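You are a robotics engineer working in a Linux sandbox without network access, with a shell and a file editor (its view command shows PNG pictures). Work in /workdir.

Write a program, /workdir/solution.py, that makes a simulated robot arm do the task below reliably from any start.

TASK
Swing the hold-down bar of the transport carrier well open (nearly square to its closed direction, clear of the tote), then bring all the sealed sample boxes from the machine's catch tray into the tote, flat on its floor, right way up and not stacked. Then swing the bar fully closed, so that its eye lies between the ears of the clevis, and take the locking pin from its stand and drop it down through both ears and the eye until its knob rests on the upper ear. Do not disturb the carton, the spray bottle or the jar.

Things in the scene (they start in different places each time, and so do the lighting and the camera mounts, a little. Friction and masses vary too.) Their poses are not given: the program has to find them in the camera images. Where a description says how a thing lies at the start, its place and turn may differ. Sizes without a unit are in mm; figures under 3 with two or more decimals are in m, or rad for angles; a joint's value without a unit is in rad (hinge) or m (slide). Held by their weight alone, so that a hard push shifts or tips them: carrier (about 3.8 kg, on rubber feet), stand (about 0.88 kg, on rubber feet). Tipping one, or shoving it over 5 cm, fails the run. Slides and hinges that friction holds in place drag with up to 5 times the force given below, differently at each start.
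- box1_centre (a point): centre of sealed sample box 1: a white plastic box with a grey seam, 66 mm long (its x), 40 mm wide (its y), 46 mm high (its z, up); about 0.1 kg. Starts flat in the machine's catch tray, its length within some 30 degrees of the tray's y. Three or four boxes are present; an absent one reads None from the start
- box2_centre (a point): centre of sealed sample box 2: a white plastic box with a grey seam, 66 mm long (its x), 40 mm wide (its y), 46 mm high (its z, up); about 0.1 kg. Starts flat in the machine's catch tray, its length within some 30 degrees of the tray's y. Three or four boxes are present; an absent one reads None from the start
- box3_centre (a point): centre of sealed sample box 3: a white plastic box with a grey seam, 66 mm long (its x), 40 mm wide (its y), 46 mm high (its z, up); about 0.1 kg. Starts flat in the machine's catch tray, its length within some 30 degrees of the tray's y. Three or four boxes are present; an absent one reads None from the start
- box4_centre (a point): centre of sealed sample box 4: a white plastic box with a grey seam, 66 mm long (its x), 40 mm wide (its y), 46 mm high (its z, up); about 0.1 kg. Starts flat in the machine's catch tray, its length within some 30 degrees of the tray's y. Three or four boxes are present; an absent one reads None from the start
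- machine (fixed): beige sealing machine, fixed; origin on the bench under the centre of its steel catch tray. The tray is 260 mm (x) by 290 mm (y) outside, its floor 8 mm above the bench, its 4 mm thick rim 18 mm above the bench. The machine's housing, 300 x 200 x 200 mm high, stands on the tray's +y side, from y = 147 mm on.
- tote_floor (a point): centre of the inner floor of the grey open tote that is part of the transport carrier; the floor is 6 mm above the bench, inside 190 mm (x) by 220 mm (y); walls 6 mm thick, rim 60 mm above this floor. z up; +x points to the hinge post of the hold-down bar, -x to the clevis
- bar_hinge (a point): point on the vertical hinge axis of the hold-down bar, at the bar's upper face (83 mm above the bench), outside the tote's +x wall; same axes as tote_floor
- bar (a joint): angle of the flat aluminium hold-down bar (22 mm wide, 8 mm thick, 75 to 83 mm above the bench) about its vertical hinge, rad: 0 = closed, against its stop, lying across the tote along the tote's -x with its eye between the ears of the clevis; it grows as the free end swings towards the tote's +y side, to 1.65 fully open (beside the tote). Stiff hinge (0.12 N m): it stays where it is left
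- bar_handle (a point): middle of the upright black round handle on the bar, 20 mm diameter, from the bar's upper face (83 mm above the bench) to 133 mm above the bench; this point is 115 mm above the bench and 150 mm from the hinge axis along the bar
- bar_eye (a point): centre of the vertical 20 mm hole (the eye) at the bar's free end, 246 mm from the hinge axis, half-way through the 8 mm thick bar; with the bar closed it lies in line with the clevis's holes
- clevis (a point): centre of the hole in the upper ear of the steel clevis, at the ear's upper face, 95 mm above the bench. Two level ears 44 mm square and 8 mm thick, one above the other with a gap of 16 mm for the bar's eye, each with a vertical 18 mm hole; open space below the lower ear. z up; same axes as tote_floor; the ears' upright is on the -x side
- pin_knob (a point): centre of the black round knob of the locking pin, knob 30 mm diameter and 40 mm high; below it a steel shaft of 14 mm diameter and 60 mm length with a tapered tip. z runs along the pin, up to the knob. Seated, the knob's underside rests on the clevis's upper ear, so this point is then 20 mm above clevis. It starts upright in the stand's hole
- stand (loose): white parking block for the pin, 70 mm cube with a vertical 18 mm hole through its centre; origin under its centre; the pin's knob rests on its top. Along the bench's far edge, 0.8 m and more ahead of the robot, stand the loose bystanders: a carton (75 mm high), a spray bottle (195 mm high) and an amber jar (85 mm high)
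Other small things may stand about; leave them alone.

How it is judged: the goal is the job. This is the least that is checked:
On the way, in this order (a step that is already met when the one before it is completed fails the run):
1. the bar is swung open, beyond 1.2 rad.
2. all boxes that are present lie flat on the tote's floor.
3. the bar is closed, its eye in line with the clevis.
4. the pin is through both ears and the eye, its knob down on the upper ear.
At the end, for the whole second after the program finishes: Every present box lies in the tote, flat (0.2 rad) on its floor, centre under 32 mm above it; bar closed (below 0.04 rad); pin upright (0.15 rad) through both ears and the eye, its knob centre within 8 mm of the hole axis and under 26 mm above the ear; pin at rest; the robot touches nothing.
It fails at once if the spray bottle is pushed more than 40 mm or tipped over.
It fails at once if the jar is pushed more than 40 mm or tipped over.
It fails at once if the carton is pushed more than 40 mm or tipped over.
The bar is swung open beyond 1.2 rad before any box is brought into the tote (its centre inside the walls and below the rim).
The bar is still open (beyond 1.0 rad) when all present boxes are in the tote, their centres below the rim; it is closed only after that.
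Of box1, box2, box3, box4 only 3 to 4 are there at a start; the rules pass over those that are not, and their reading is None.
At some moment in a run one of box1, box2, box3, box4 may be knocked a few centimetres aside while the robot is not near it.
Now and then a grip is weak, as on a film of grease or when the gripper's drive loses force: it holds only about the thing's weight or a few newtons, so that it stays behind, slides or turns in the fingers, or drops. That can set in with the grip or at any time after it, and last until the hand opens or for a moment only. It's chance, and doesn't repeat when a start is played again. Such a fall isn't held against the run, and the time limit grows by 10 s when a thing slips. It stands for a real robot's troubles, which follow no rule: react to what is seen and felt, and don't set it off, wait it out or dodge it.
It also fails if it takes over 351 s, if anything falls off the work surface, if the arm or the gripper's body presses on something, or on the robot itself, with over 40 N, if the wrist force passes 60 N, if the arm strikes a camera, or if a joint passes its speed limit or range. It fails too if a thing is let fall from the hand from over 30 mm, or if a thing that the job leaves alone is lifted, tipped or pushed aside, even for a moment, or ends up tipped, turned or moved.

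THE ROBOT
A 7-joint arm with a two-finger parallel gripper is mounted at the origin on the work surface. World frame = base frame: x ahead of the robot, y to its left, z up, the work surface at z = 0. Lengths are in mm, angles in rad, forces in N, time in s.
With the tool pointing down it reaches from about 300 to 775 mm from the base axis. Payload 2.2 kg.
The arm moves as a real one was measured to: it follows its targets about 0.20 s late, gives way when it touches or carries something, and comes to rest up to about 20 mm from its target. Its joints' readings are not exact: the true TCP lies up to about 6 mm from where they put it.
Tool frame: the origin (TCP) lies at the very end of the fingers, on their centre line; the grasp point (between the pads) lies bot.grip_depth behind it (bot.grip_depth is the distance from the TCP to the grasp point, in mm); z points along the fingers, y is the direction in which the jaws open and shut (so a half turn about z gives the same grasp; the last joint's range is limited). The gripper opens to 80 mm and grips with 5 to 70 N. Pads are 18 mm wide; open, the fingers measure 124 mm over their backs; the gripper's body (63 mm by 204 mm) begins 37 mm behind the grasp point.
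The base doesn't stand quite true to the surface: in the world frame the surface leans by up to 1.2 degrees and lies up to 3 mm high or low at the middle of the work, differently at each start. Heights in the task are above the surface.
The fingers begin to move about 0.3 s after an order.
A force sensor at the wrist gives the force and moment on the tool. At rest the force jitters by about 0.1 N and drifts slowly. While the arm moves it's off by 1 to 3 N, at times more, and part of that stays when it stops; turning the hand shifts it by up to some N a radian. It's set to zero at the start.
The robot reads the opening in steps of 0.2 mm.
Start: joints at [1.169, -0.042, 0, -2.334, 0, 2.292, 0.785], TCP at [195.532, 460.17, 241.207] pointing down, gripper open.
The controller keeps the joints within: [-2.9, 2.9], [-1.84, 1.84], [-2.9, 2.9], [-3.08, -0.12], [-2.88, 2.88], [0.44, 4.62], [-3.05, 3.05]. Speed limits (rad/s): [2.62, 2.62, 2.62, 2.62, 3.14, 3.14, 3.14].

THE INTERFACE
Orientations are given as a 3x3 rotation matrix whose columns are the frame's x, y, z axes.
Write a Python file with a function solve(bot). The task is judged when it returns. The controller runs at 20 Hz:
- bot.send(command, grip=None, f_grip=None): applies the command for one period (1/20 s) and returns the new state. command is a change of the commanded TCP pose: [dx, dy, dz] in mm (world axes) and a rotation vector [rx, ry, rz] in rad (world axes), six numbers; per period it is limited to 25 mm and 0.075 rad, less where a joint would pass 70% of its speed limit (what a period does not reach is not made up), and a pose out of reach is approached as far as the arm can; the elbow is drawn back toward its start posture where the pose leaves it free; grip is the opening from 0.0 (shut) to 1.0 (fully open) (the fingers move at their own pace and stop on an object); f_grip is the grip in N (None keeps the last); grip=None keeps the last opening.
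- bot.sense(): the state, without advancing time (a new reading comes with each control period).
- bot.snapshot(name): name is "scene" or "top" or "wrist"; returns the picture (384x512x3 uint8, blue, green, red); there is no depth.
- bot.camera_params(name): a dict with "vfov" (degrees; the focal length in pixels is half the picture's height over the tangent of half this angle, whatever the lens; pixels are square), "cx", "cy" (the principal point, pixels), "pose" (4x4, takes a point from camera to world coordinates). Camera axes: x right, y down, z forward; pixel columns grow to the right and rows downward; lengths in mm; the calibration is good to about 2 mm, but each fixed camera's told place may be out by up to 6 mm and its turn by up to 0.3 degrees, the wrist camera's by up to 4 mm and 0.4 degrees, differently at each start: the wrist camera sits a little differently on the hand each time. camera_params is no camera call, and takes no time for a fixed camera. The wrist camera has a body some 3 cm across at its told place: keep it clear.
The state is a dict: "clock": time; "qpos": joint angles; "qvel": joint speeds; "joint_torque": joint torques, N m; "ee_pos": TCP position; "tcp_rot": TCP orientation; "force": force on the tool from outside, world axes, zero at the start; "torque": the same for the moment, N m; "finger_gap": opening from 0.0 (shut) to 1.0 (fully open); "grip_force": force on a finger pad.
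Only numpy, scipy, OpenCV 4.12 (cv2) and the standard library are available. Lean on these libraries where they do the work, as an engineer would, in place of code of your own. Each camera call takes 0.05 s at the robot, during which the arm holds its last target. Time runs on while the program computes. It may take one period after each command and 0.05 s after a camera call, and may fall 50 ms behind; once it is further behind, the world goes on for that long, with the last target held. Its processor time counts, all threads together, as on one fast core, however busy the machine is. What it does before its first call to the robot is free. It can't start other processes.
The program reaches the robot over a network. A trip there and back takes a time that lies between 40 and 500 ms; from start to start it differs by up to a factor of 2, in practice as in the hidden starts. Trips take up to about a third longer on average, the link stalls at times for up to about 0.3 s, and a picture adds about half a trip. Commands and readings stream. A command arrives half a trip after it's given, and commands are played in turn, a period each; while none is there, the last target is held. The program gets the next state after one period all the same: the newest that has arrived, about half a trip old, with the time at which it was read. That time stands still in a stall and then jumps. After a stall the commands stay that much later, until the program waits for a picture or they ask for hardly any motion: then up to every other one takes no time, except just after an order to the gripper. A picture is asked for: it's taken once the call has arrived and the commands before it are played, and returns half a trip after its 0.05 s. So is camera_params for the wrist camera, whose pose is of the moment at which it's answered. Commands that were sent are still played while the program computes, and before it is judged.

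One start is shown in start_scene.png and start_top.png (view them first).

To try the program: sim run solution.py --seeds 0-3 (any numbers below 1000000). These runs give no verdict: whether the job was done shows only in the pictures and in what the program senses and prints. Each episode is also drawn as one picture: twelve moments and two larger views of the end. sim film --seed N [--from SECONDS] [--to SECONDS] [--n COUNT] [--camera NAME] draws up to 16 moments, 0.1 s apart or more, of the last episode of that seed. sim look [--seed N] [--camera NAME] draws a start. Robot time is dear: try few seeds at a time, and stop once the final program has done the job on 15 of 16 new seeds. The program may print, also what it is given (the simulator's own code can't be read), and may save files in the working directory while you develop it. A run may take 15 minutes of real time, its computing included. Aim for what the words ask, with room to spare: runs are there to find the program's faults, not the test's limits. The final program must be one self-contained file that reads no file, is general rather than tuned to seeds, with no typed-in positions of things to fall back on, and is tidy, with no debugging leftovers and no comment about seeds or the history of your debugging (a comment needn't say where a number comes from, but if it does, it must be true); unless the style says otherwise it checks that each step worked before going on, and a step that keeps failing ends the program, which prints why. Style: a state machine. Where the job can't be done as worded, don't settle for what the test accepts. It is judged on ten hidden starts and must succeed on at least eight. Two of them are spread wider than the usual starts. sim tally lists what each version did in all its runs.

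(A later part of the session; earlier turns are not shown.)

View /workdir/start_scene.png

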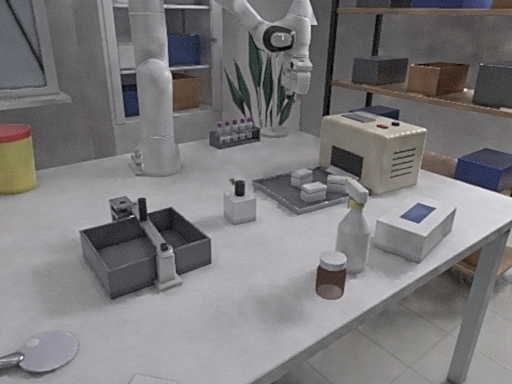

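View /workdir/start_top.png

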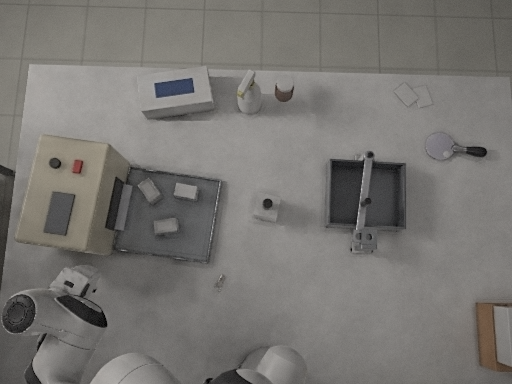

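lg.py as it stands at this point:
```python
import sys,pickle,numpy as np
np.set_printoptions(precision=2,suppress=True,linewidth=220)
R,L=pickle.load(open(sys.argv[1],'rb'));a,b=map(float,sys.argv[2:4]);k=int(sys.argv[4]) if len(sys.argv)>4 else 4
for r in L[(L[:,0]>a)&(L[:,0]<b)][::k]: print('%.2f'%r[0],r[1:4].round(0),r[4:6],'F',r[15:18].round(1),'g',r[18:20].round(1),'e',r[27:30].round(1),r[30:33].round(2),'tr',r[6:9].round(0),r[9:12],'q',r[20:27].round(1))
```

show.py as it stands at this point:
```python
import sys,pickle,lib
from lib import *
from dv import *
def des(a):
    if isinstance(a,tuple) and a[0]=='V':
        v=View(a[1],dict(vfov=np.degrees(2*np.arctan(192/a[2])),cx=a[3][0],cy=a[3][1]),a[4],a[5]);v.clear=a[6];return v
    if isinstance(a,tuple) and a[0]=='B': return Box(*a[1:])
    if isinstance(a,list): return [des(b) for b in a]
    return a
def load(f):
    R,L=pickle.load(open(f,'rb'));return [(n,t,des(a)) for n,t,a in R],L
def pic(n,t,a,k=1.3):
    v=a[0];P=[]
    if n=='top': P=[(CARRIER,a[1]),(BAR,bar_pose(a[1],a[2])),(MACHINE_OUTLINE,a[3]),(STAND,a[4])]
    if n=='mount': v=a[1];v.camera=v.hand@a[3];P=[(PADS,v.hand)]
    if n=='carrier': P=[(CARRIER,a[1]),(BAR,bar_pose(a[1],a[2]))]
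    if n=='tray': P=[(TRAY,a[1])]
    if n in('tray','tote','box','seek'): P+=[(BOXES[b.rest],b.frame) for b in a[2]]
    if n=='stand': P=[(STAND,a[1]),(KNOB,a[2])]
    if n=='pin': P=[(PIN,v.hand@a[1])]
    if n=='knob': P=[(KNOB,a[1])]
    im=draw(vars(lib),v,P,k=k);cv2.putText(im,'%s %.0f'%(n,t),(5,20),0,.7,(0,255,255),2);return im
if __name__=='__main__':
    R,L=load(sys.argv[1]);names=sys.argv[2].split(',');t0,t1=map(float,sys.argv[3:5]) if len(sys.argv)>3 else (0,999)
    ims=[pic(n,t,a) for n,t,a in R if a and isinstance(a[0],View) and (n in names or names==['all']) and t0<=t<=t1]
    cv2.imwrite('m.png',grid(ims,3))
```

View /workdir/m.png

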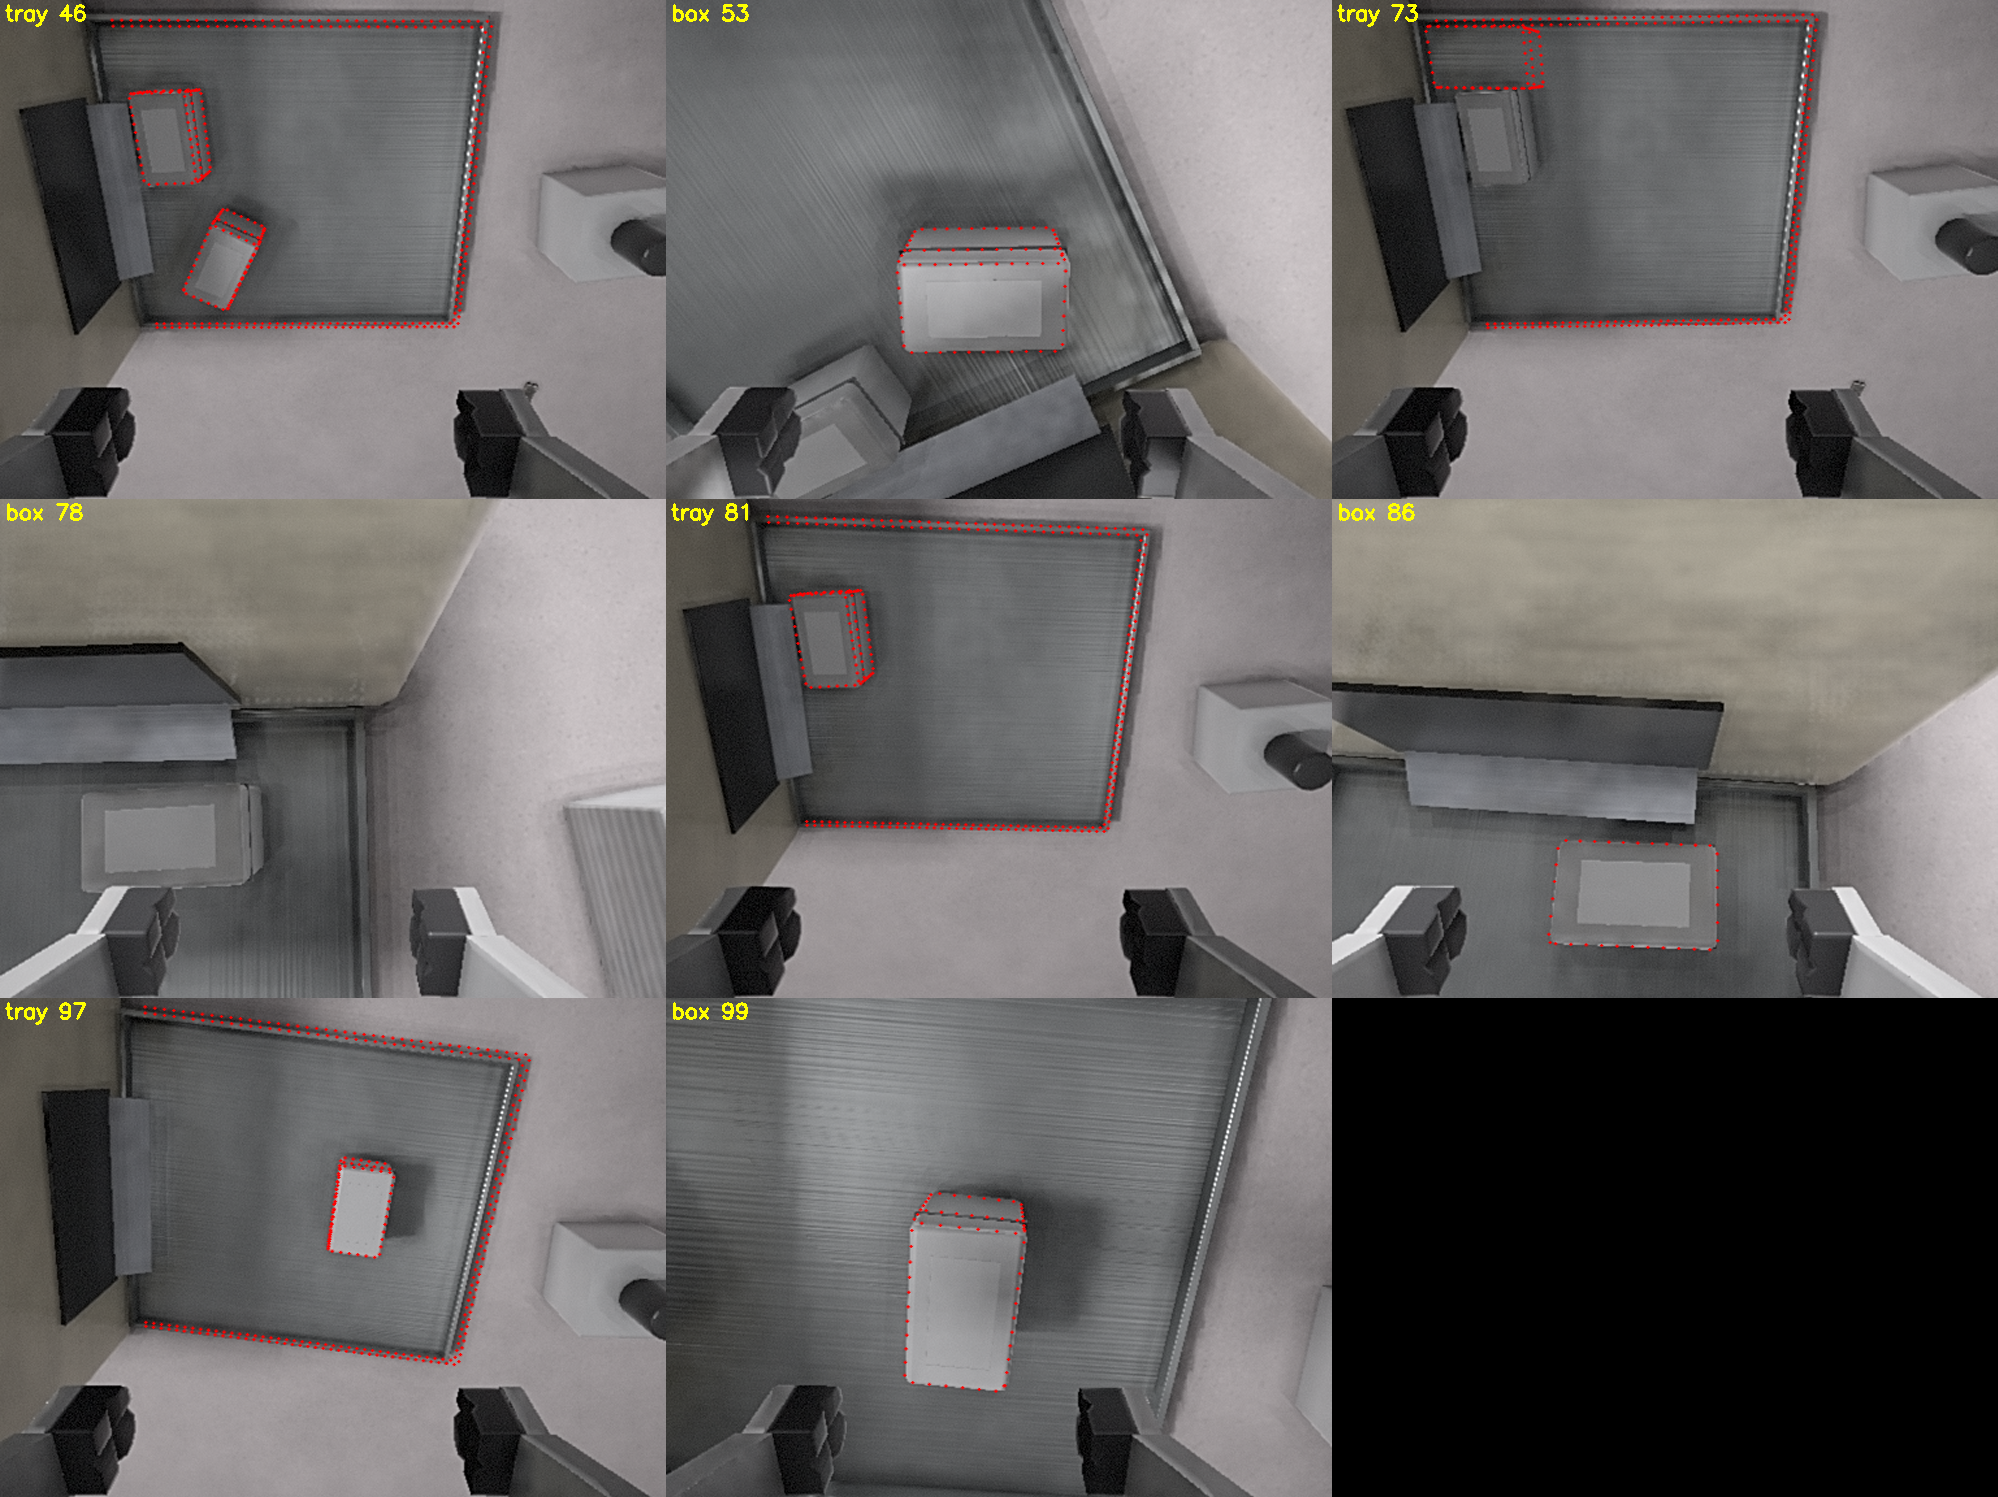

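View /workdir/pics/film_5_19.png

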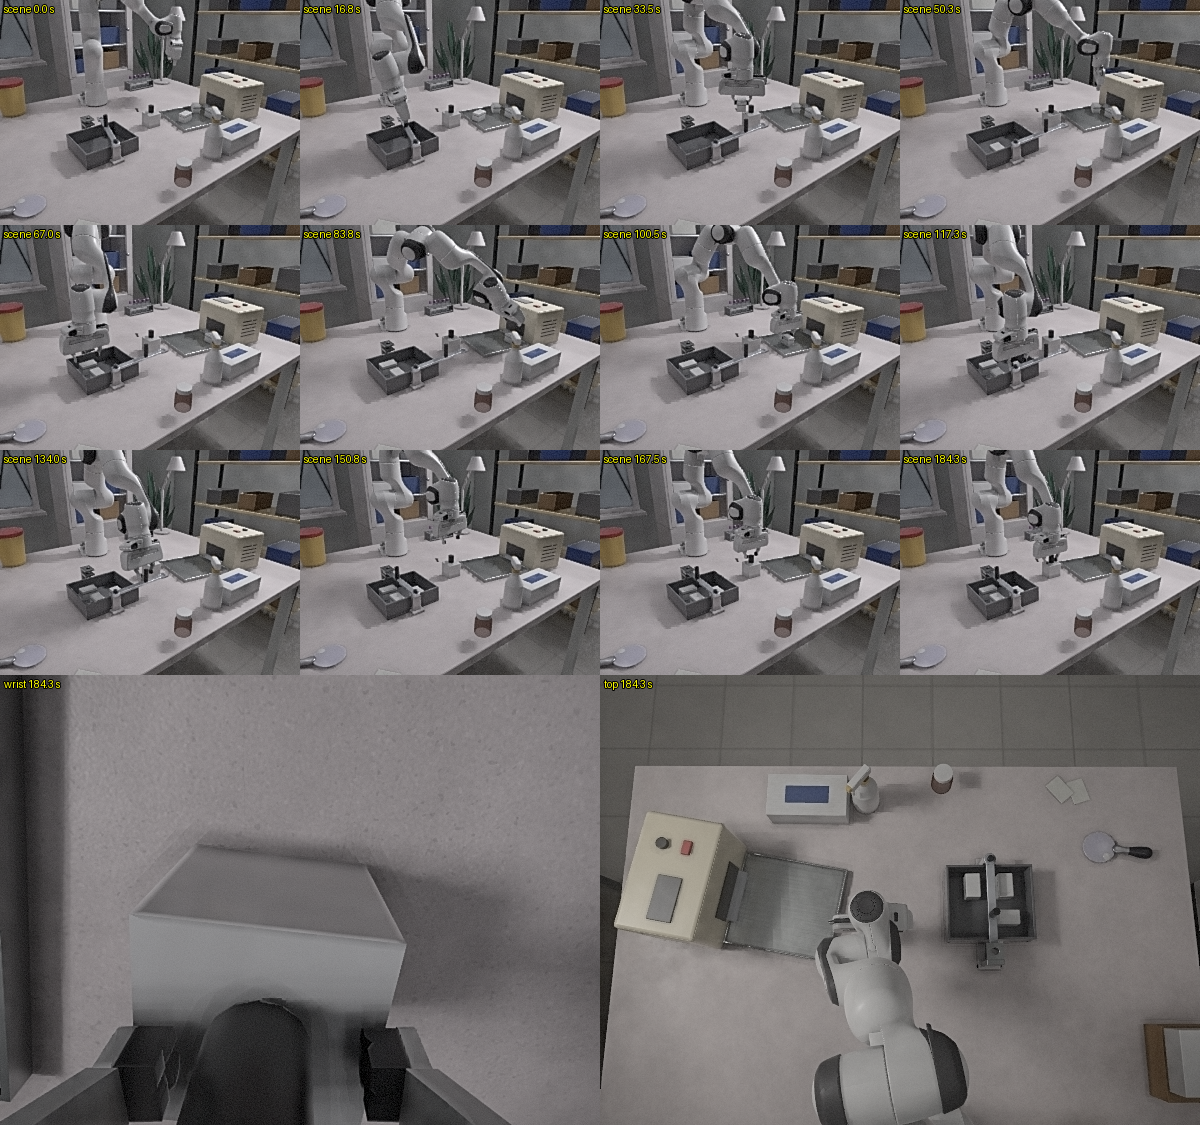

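```bash
cd /workdir; python3 lg.py data/run_16806634.pkl 154 159 3 | cut -c1-90; cat > t5.py <<'E'
from show import *
ims=[]
for f,tt in (('16850008',147),('16799226',81),('16806634',94),('16149228',34)):
    R,L=load('data/run_%s.pkl'%f)
    n,t,a=min([r for r in R if r[0]=='tray'],key=lambda r:abs(r[1]-tt));v,M=a[0],a[1].copy()
    M[2,3]=np.mean([r[2][2][0].centre[2] for r in R if r[0]=='box' and r[2][2] and r[2][2][0].centre[2]<37])-31-2
    outer=tray_shape(5,[(130,145)]).line((-126,141,18),(126,141,18)).rect(-126,126,-141,141,18)
    M=locate(v,outer,M,8,.02,[0],step=1);print(M[:3,3],a[1][:3,3])
    xs=span(160,.5);row=[]
    for P in (np.stack(np.meshgrid(xs,[147],160-np.arange(0,160,.5),indexing='ij'),-1)[:,0].transpose(1,0,2), np.stack(np.meshgrid(xs,200-np.arange(0,160,.5),[40]),-1)[:,:,0],np.stack(np.meshgrid(xs,200-np.arange(0,160,.5),[18]),-1)[:,:,0]):
        uv=v.project(apply(M,P)).astype(np.float32); im=cv2.convertScaleAbs(cv2.remap(v.image,uv[...,0],uv[...,1],cv2.INTER_CUBIC),alpha=1.5)
        for k in range(0,641,20): cv2.line(im,(0,k),(8 if k%100 else 20,k),(0,0,255));cv2.line(im,(k,0),(k,8 if (k-320)%100 else 20),(0,0,255))
        row.append(im)
    ims.append(np.hstack(row))
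cv2.imwrite('m.png',np.vstack(ims))
R,L=load('data/run_16806634.pkl');R2,L=load('data/run_16850008.pkl')
cv2.imwrite('m2.png',np.hstack([np.hstack([cv2.resize(r[2][0].image,None,fx=3,fy=3,interpolation=2)[:,500:1000],pic(*r,3)[:,500:1000]]) for r in R+R2 if r[0]=='pin']))
print([r[2][1] for r in R+R2 if r[0]=='pin'])
E
python3 t5.py
```

View /workdir/m.png

View /workdir/m2.png

```text
154.04 [501. -18.  81.] [-0.04  0.  ] F [0.3 0.2 0.4] g [52.  0.] e [-0.8 -0.   2.1] [-0. 
154.19 [501. -18.  81.] [-0.04  0.  ] F [0.2 0.  0.5] g [46.7  0. ] e [-0.9  0.   2.1] [-0
154.35 [501. -18.  81.] [-0.04  0.  ] F [0.4 0.8 0.3] g [31.4  0.3] e [-1.  -0.1  2.1] [-0
154.49 [501. -18.  81.] [-0.04  0.  ] F [0.1 0.5 0.4] g [29.1 40. ] e [-1.  -0.2  2.1] [-0
154.65 [501. -18.  81.] [-0.04  0.  ] F [0.3 0.3 0.5] g [29.1 40. ] e [-1.  -0.2  2.1] [-0
154.79 [501. -18.  83.] [-0.04  0.  ] F [0.  0.3 0.6] g [29.1 40. ] e [-1.  -0.2  3.8] [ 0
154.94 [501. -18.  85.] [-0.04  0.  ] F [0.3 0.1 0.4] g [29.3 26.8] e [-1.  -0.2  6.5] [ 0
155.10 [501. -18.  86.] [-0.04  0.  ] F [-0.   0.3 -0.1] g [29.3 23.7] e [-1.1 -0.2  7. ] 
155.18 [501. -18.  86.] [-0.04  0.  ] F [-0.2  0.4 -0.3] g [29.3 23.7] e [-1.1 -0.2  7.5] 
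155.39 [501. -18.  92.] [-0.04  0.  ] F [ 0.1  0.6 -1. ] g [29.3 23.7] e [-1.4 -0.5 12.6] 
155.54 [501. -18. 102.] [-0.04  0.  ] F [ 0.2  0.3 -1.1] g [29.3 23.7] e [-1.5 -0.5 22.5] 
155.69 [501. -18. 112.] [-0.04  0.  ] F [ 0.2  0.5 -1. ] g [29.3 23.7] e [-1.5 -0.5 33. ] 
155.85 [501. -18. 123.] [-0.04  0.  ] F [ 0.1  0.6 -1.8] g [29.3 23.7] e [-2.9 -0.5 42.5] 
155.98 [501. -18. 133.] [-0.04  0.  ] F [-0.2  0.6 -1.7] g [29.3 23.7] e [-4.7 -0.5 49.3] 
156.14 [501. -18. 144.] [-0.04  0.  ] F [ 0.4  0.8 -1.5] g [29.3 23.7] e [-5.8 -0.3 50.5] 
156.29 [501. -18. 154.] [-0.04  0.  ] F [-0.6  0.8 -1.2] g [29.3 23.7] e [-6.6  0.2 49. ] 
156.45 [501. -18. 160.] [-0.04  0.  ] F [ 0.5 -0.2 -0.9] g [29.3 23.7] e [-6.7  0.6 42.8] 
156.60 [501. -18. 161.] [-0.04  0.  ] F [ 0.6  1.1 -1.2] g [29.3 23.7] e [-6.2  0.9 32.9] 
156.74 [501. -18. 162.] [-0.04 -0.  ] F [ 0.5  0.6 -1.6] g [29.3 23.7] e [-5.3  1.2 24.6] 
156.89 [497. -27. 171.] [-0.04 -0.  ] F [-0.   0.3 -0.1] g [29.3 23.7] e [-8.3 -7.1 25. ] 
157.05 [484. -54. 178.] [-0.04 -0.  ] F [ 0.2 -0.  -0.7] g [29.3 23.7] e [-19.8 -34.7  28.
157.19 [469. -88. 181.] [-0.04 -0.  ] F [ 0.3  0.5 -1.2] g [29.3 23.7] e [-33.3 -68.1  29.
157.34 [ 453. -122.  183.] [-0.04 -0.  ] F [ 0.6  1.3 -1.6] g [29.3 23.7] e [-45.8 -96.8  
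157.50 [ 438. -156.  186.] [-0.04 -0.  ] F [ 0.5  1.6 -0.4] g [29.3 23.7] e [ -55.  -109.5
157.64 [ 422. -191.  189.] [-0.04 -0.  ] F [ 1.1  0.6 -0.5] g [29.3 23.7] e [ -57.8 -110.1
157.80 [ 407. -225.  191.] [-0.04 -0.  ] F [-0.  -0.7 -1.7] g [29.3 23.7] e [ -55.  -103.7
157.94 [ 391. -259.  194.] [-0.04 -0.  ] F [-0.1  0.1 -1.8] g [29.3 23.7] e [ -54.2 -104.5
158.09 [ 377. -290.  197.] [-0.04 -0.  ] F [ 0.  -0.3 -0.7] g [29.3 23.7] e [ -51.9 -102.7
158.25 [ 370. -305.  198.] [-0.04 -0.  ] F [ 0.2 -0.9  0.4] g [29.3 23.7] e [-41.1 -82.8  
158.40 [ 369. -307.  198.] [-0.04 -0.  ] F [ 1.2  0.8 -1.4] g [29.3 23.7] e [-23.2 -51.8  
158.54 [ 369. -307.  198.] [-0.04 -0.  ] F [-0.  -1.  -2.3] g [29.3 23.7] e [ -6.8 -23.5  
158.69 [ 369. -307.  198.] [-0.04 -0.  ] F [-0.8 -0.3 -0.4] g [29.3 23.7] e [ 4.  -4.3 -0.
158.84 [ 369. -307.  198.] [-0.04 -0.  ] F [ 0.  -0.3 -0.8] g [29.3 23.7] e [ 6.2  0.  -1.
[471.579 343.675  -7.396] [471.632 343.482  -4.341]
[534.775 335.209  -0.93 ] [535.364 331.536  -1.681]
[474.816 224.933  -4.883] [476.521 229.335  -0.401]
[445.788 360.595   2.282] [441.487 356.391  -7.452]
[array([[  0.992,  -0.03 ,   0.124,  -0.994],
       [ -0.031,  -0.999,   0.011,   0.013],
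       [  0.123,  -0.015,  -0.992, -10.547],
       [  0.   ,   0.   ,   0.   ,   1.   ]]), array([[  0.998,   0.004,   0.057,  -1.522],
       [  0.004,  -1.   ,   0.003,  -0.066],
       [  0.058,  -0.003,  -0.998, -10.139],
       [  0.   ,   0.   ,   0.   ,   1.   ]])]
```

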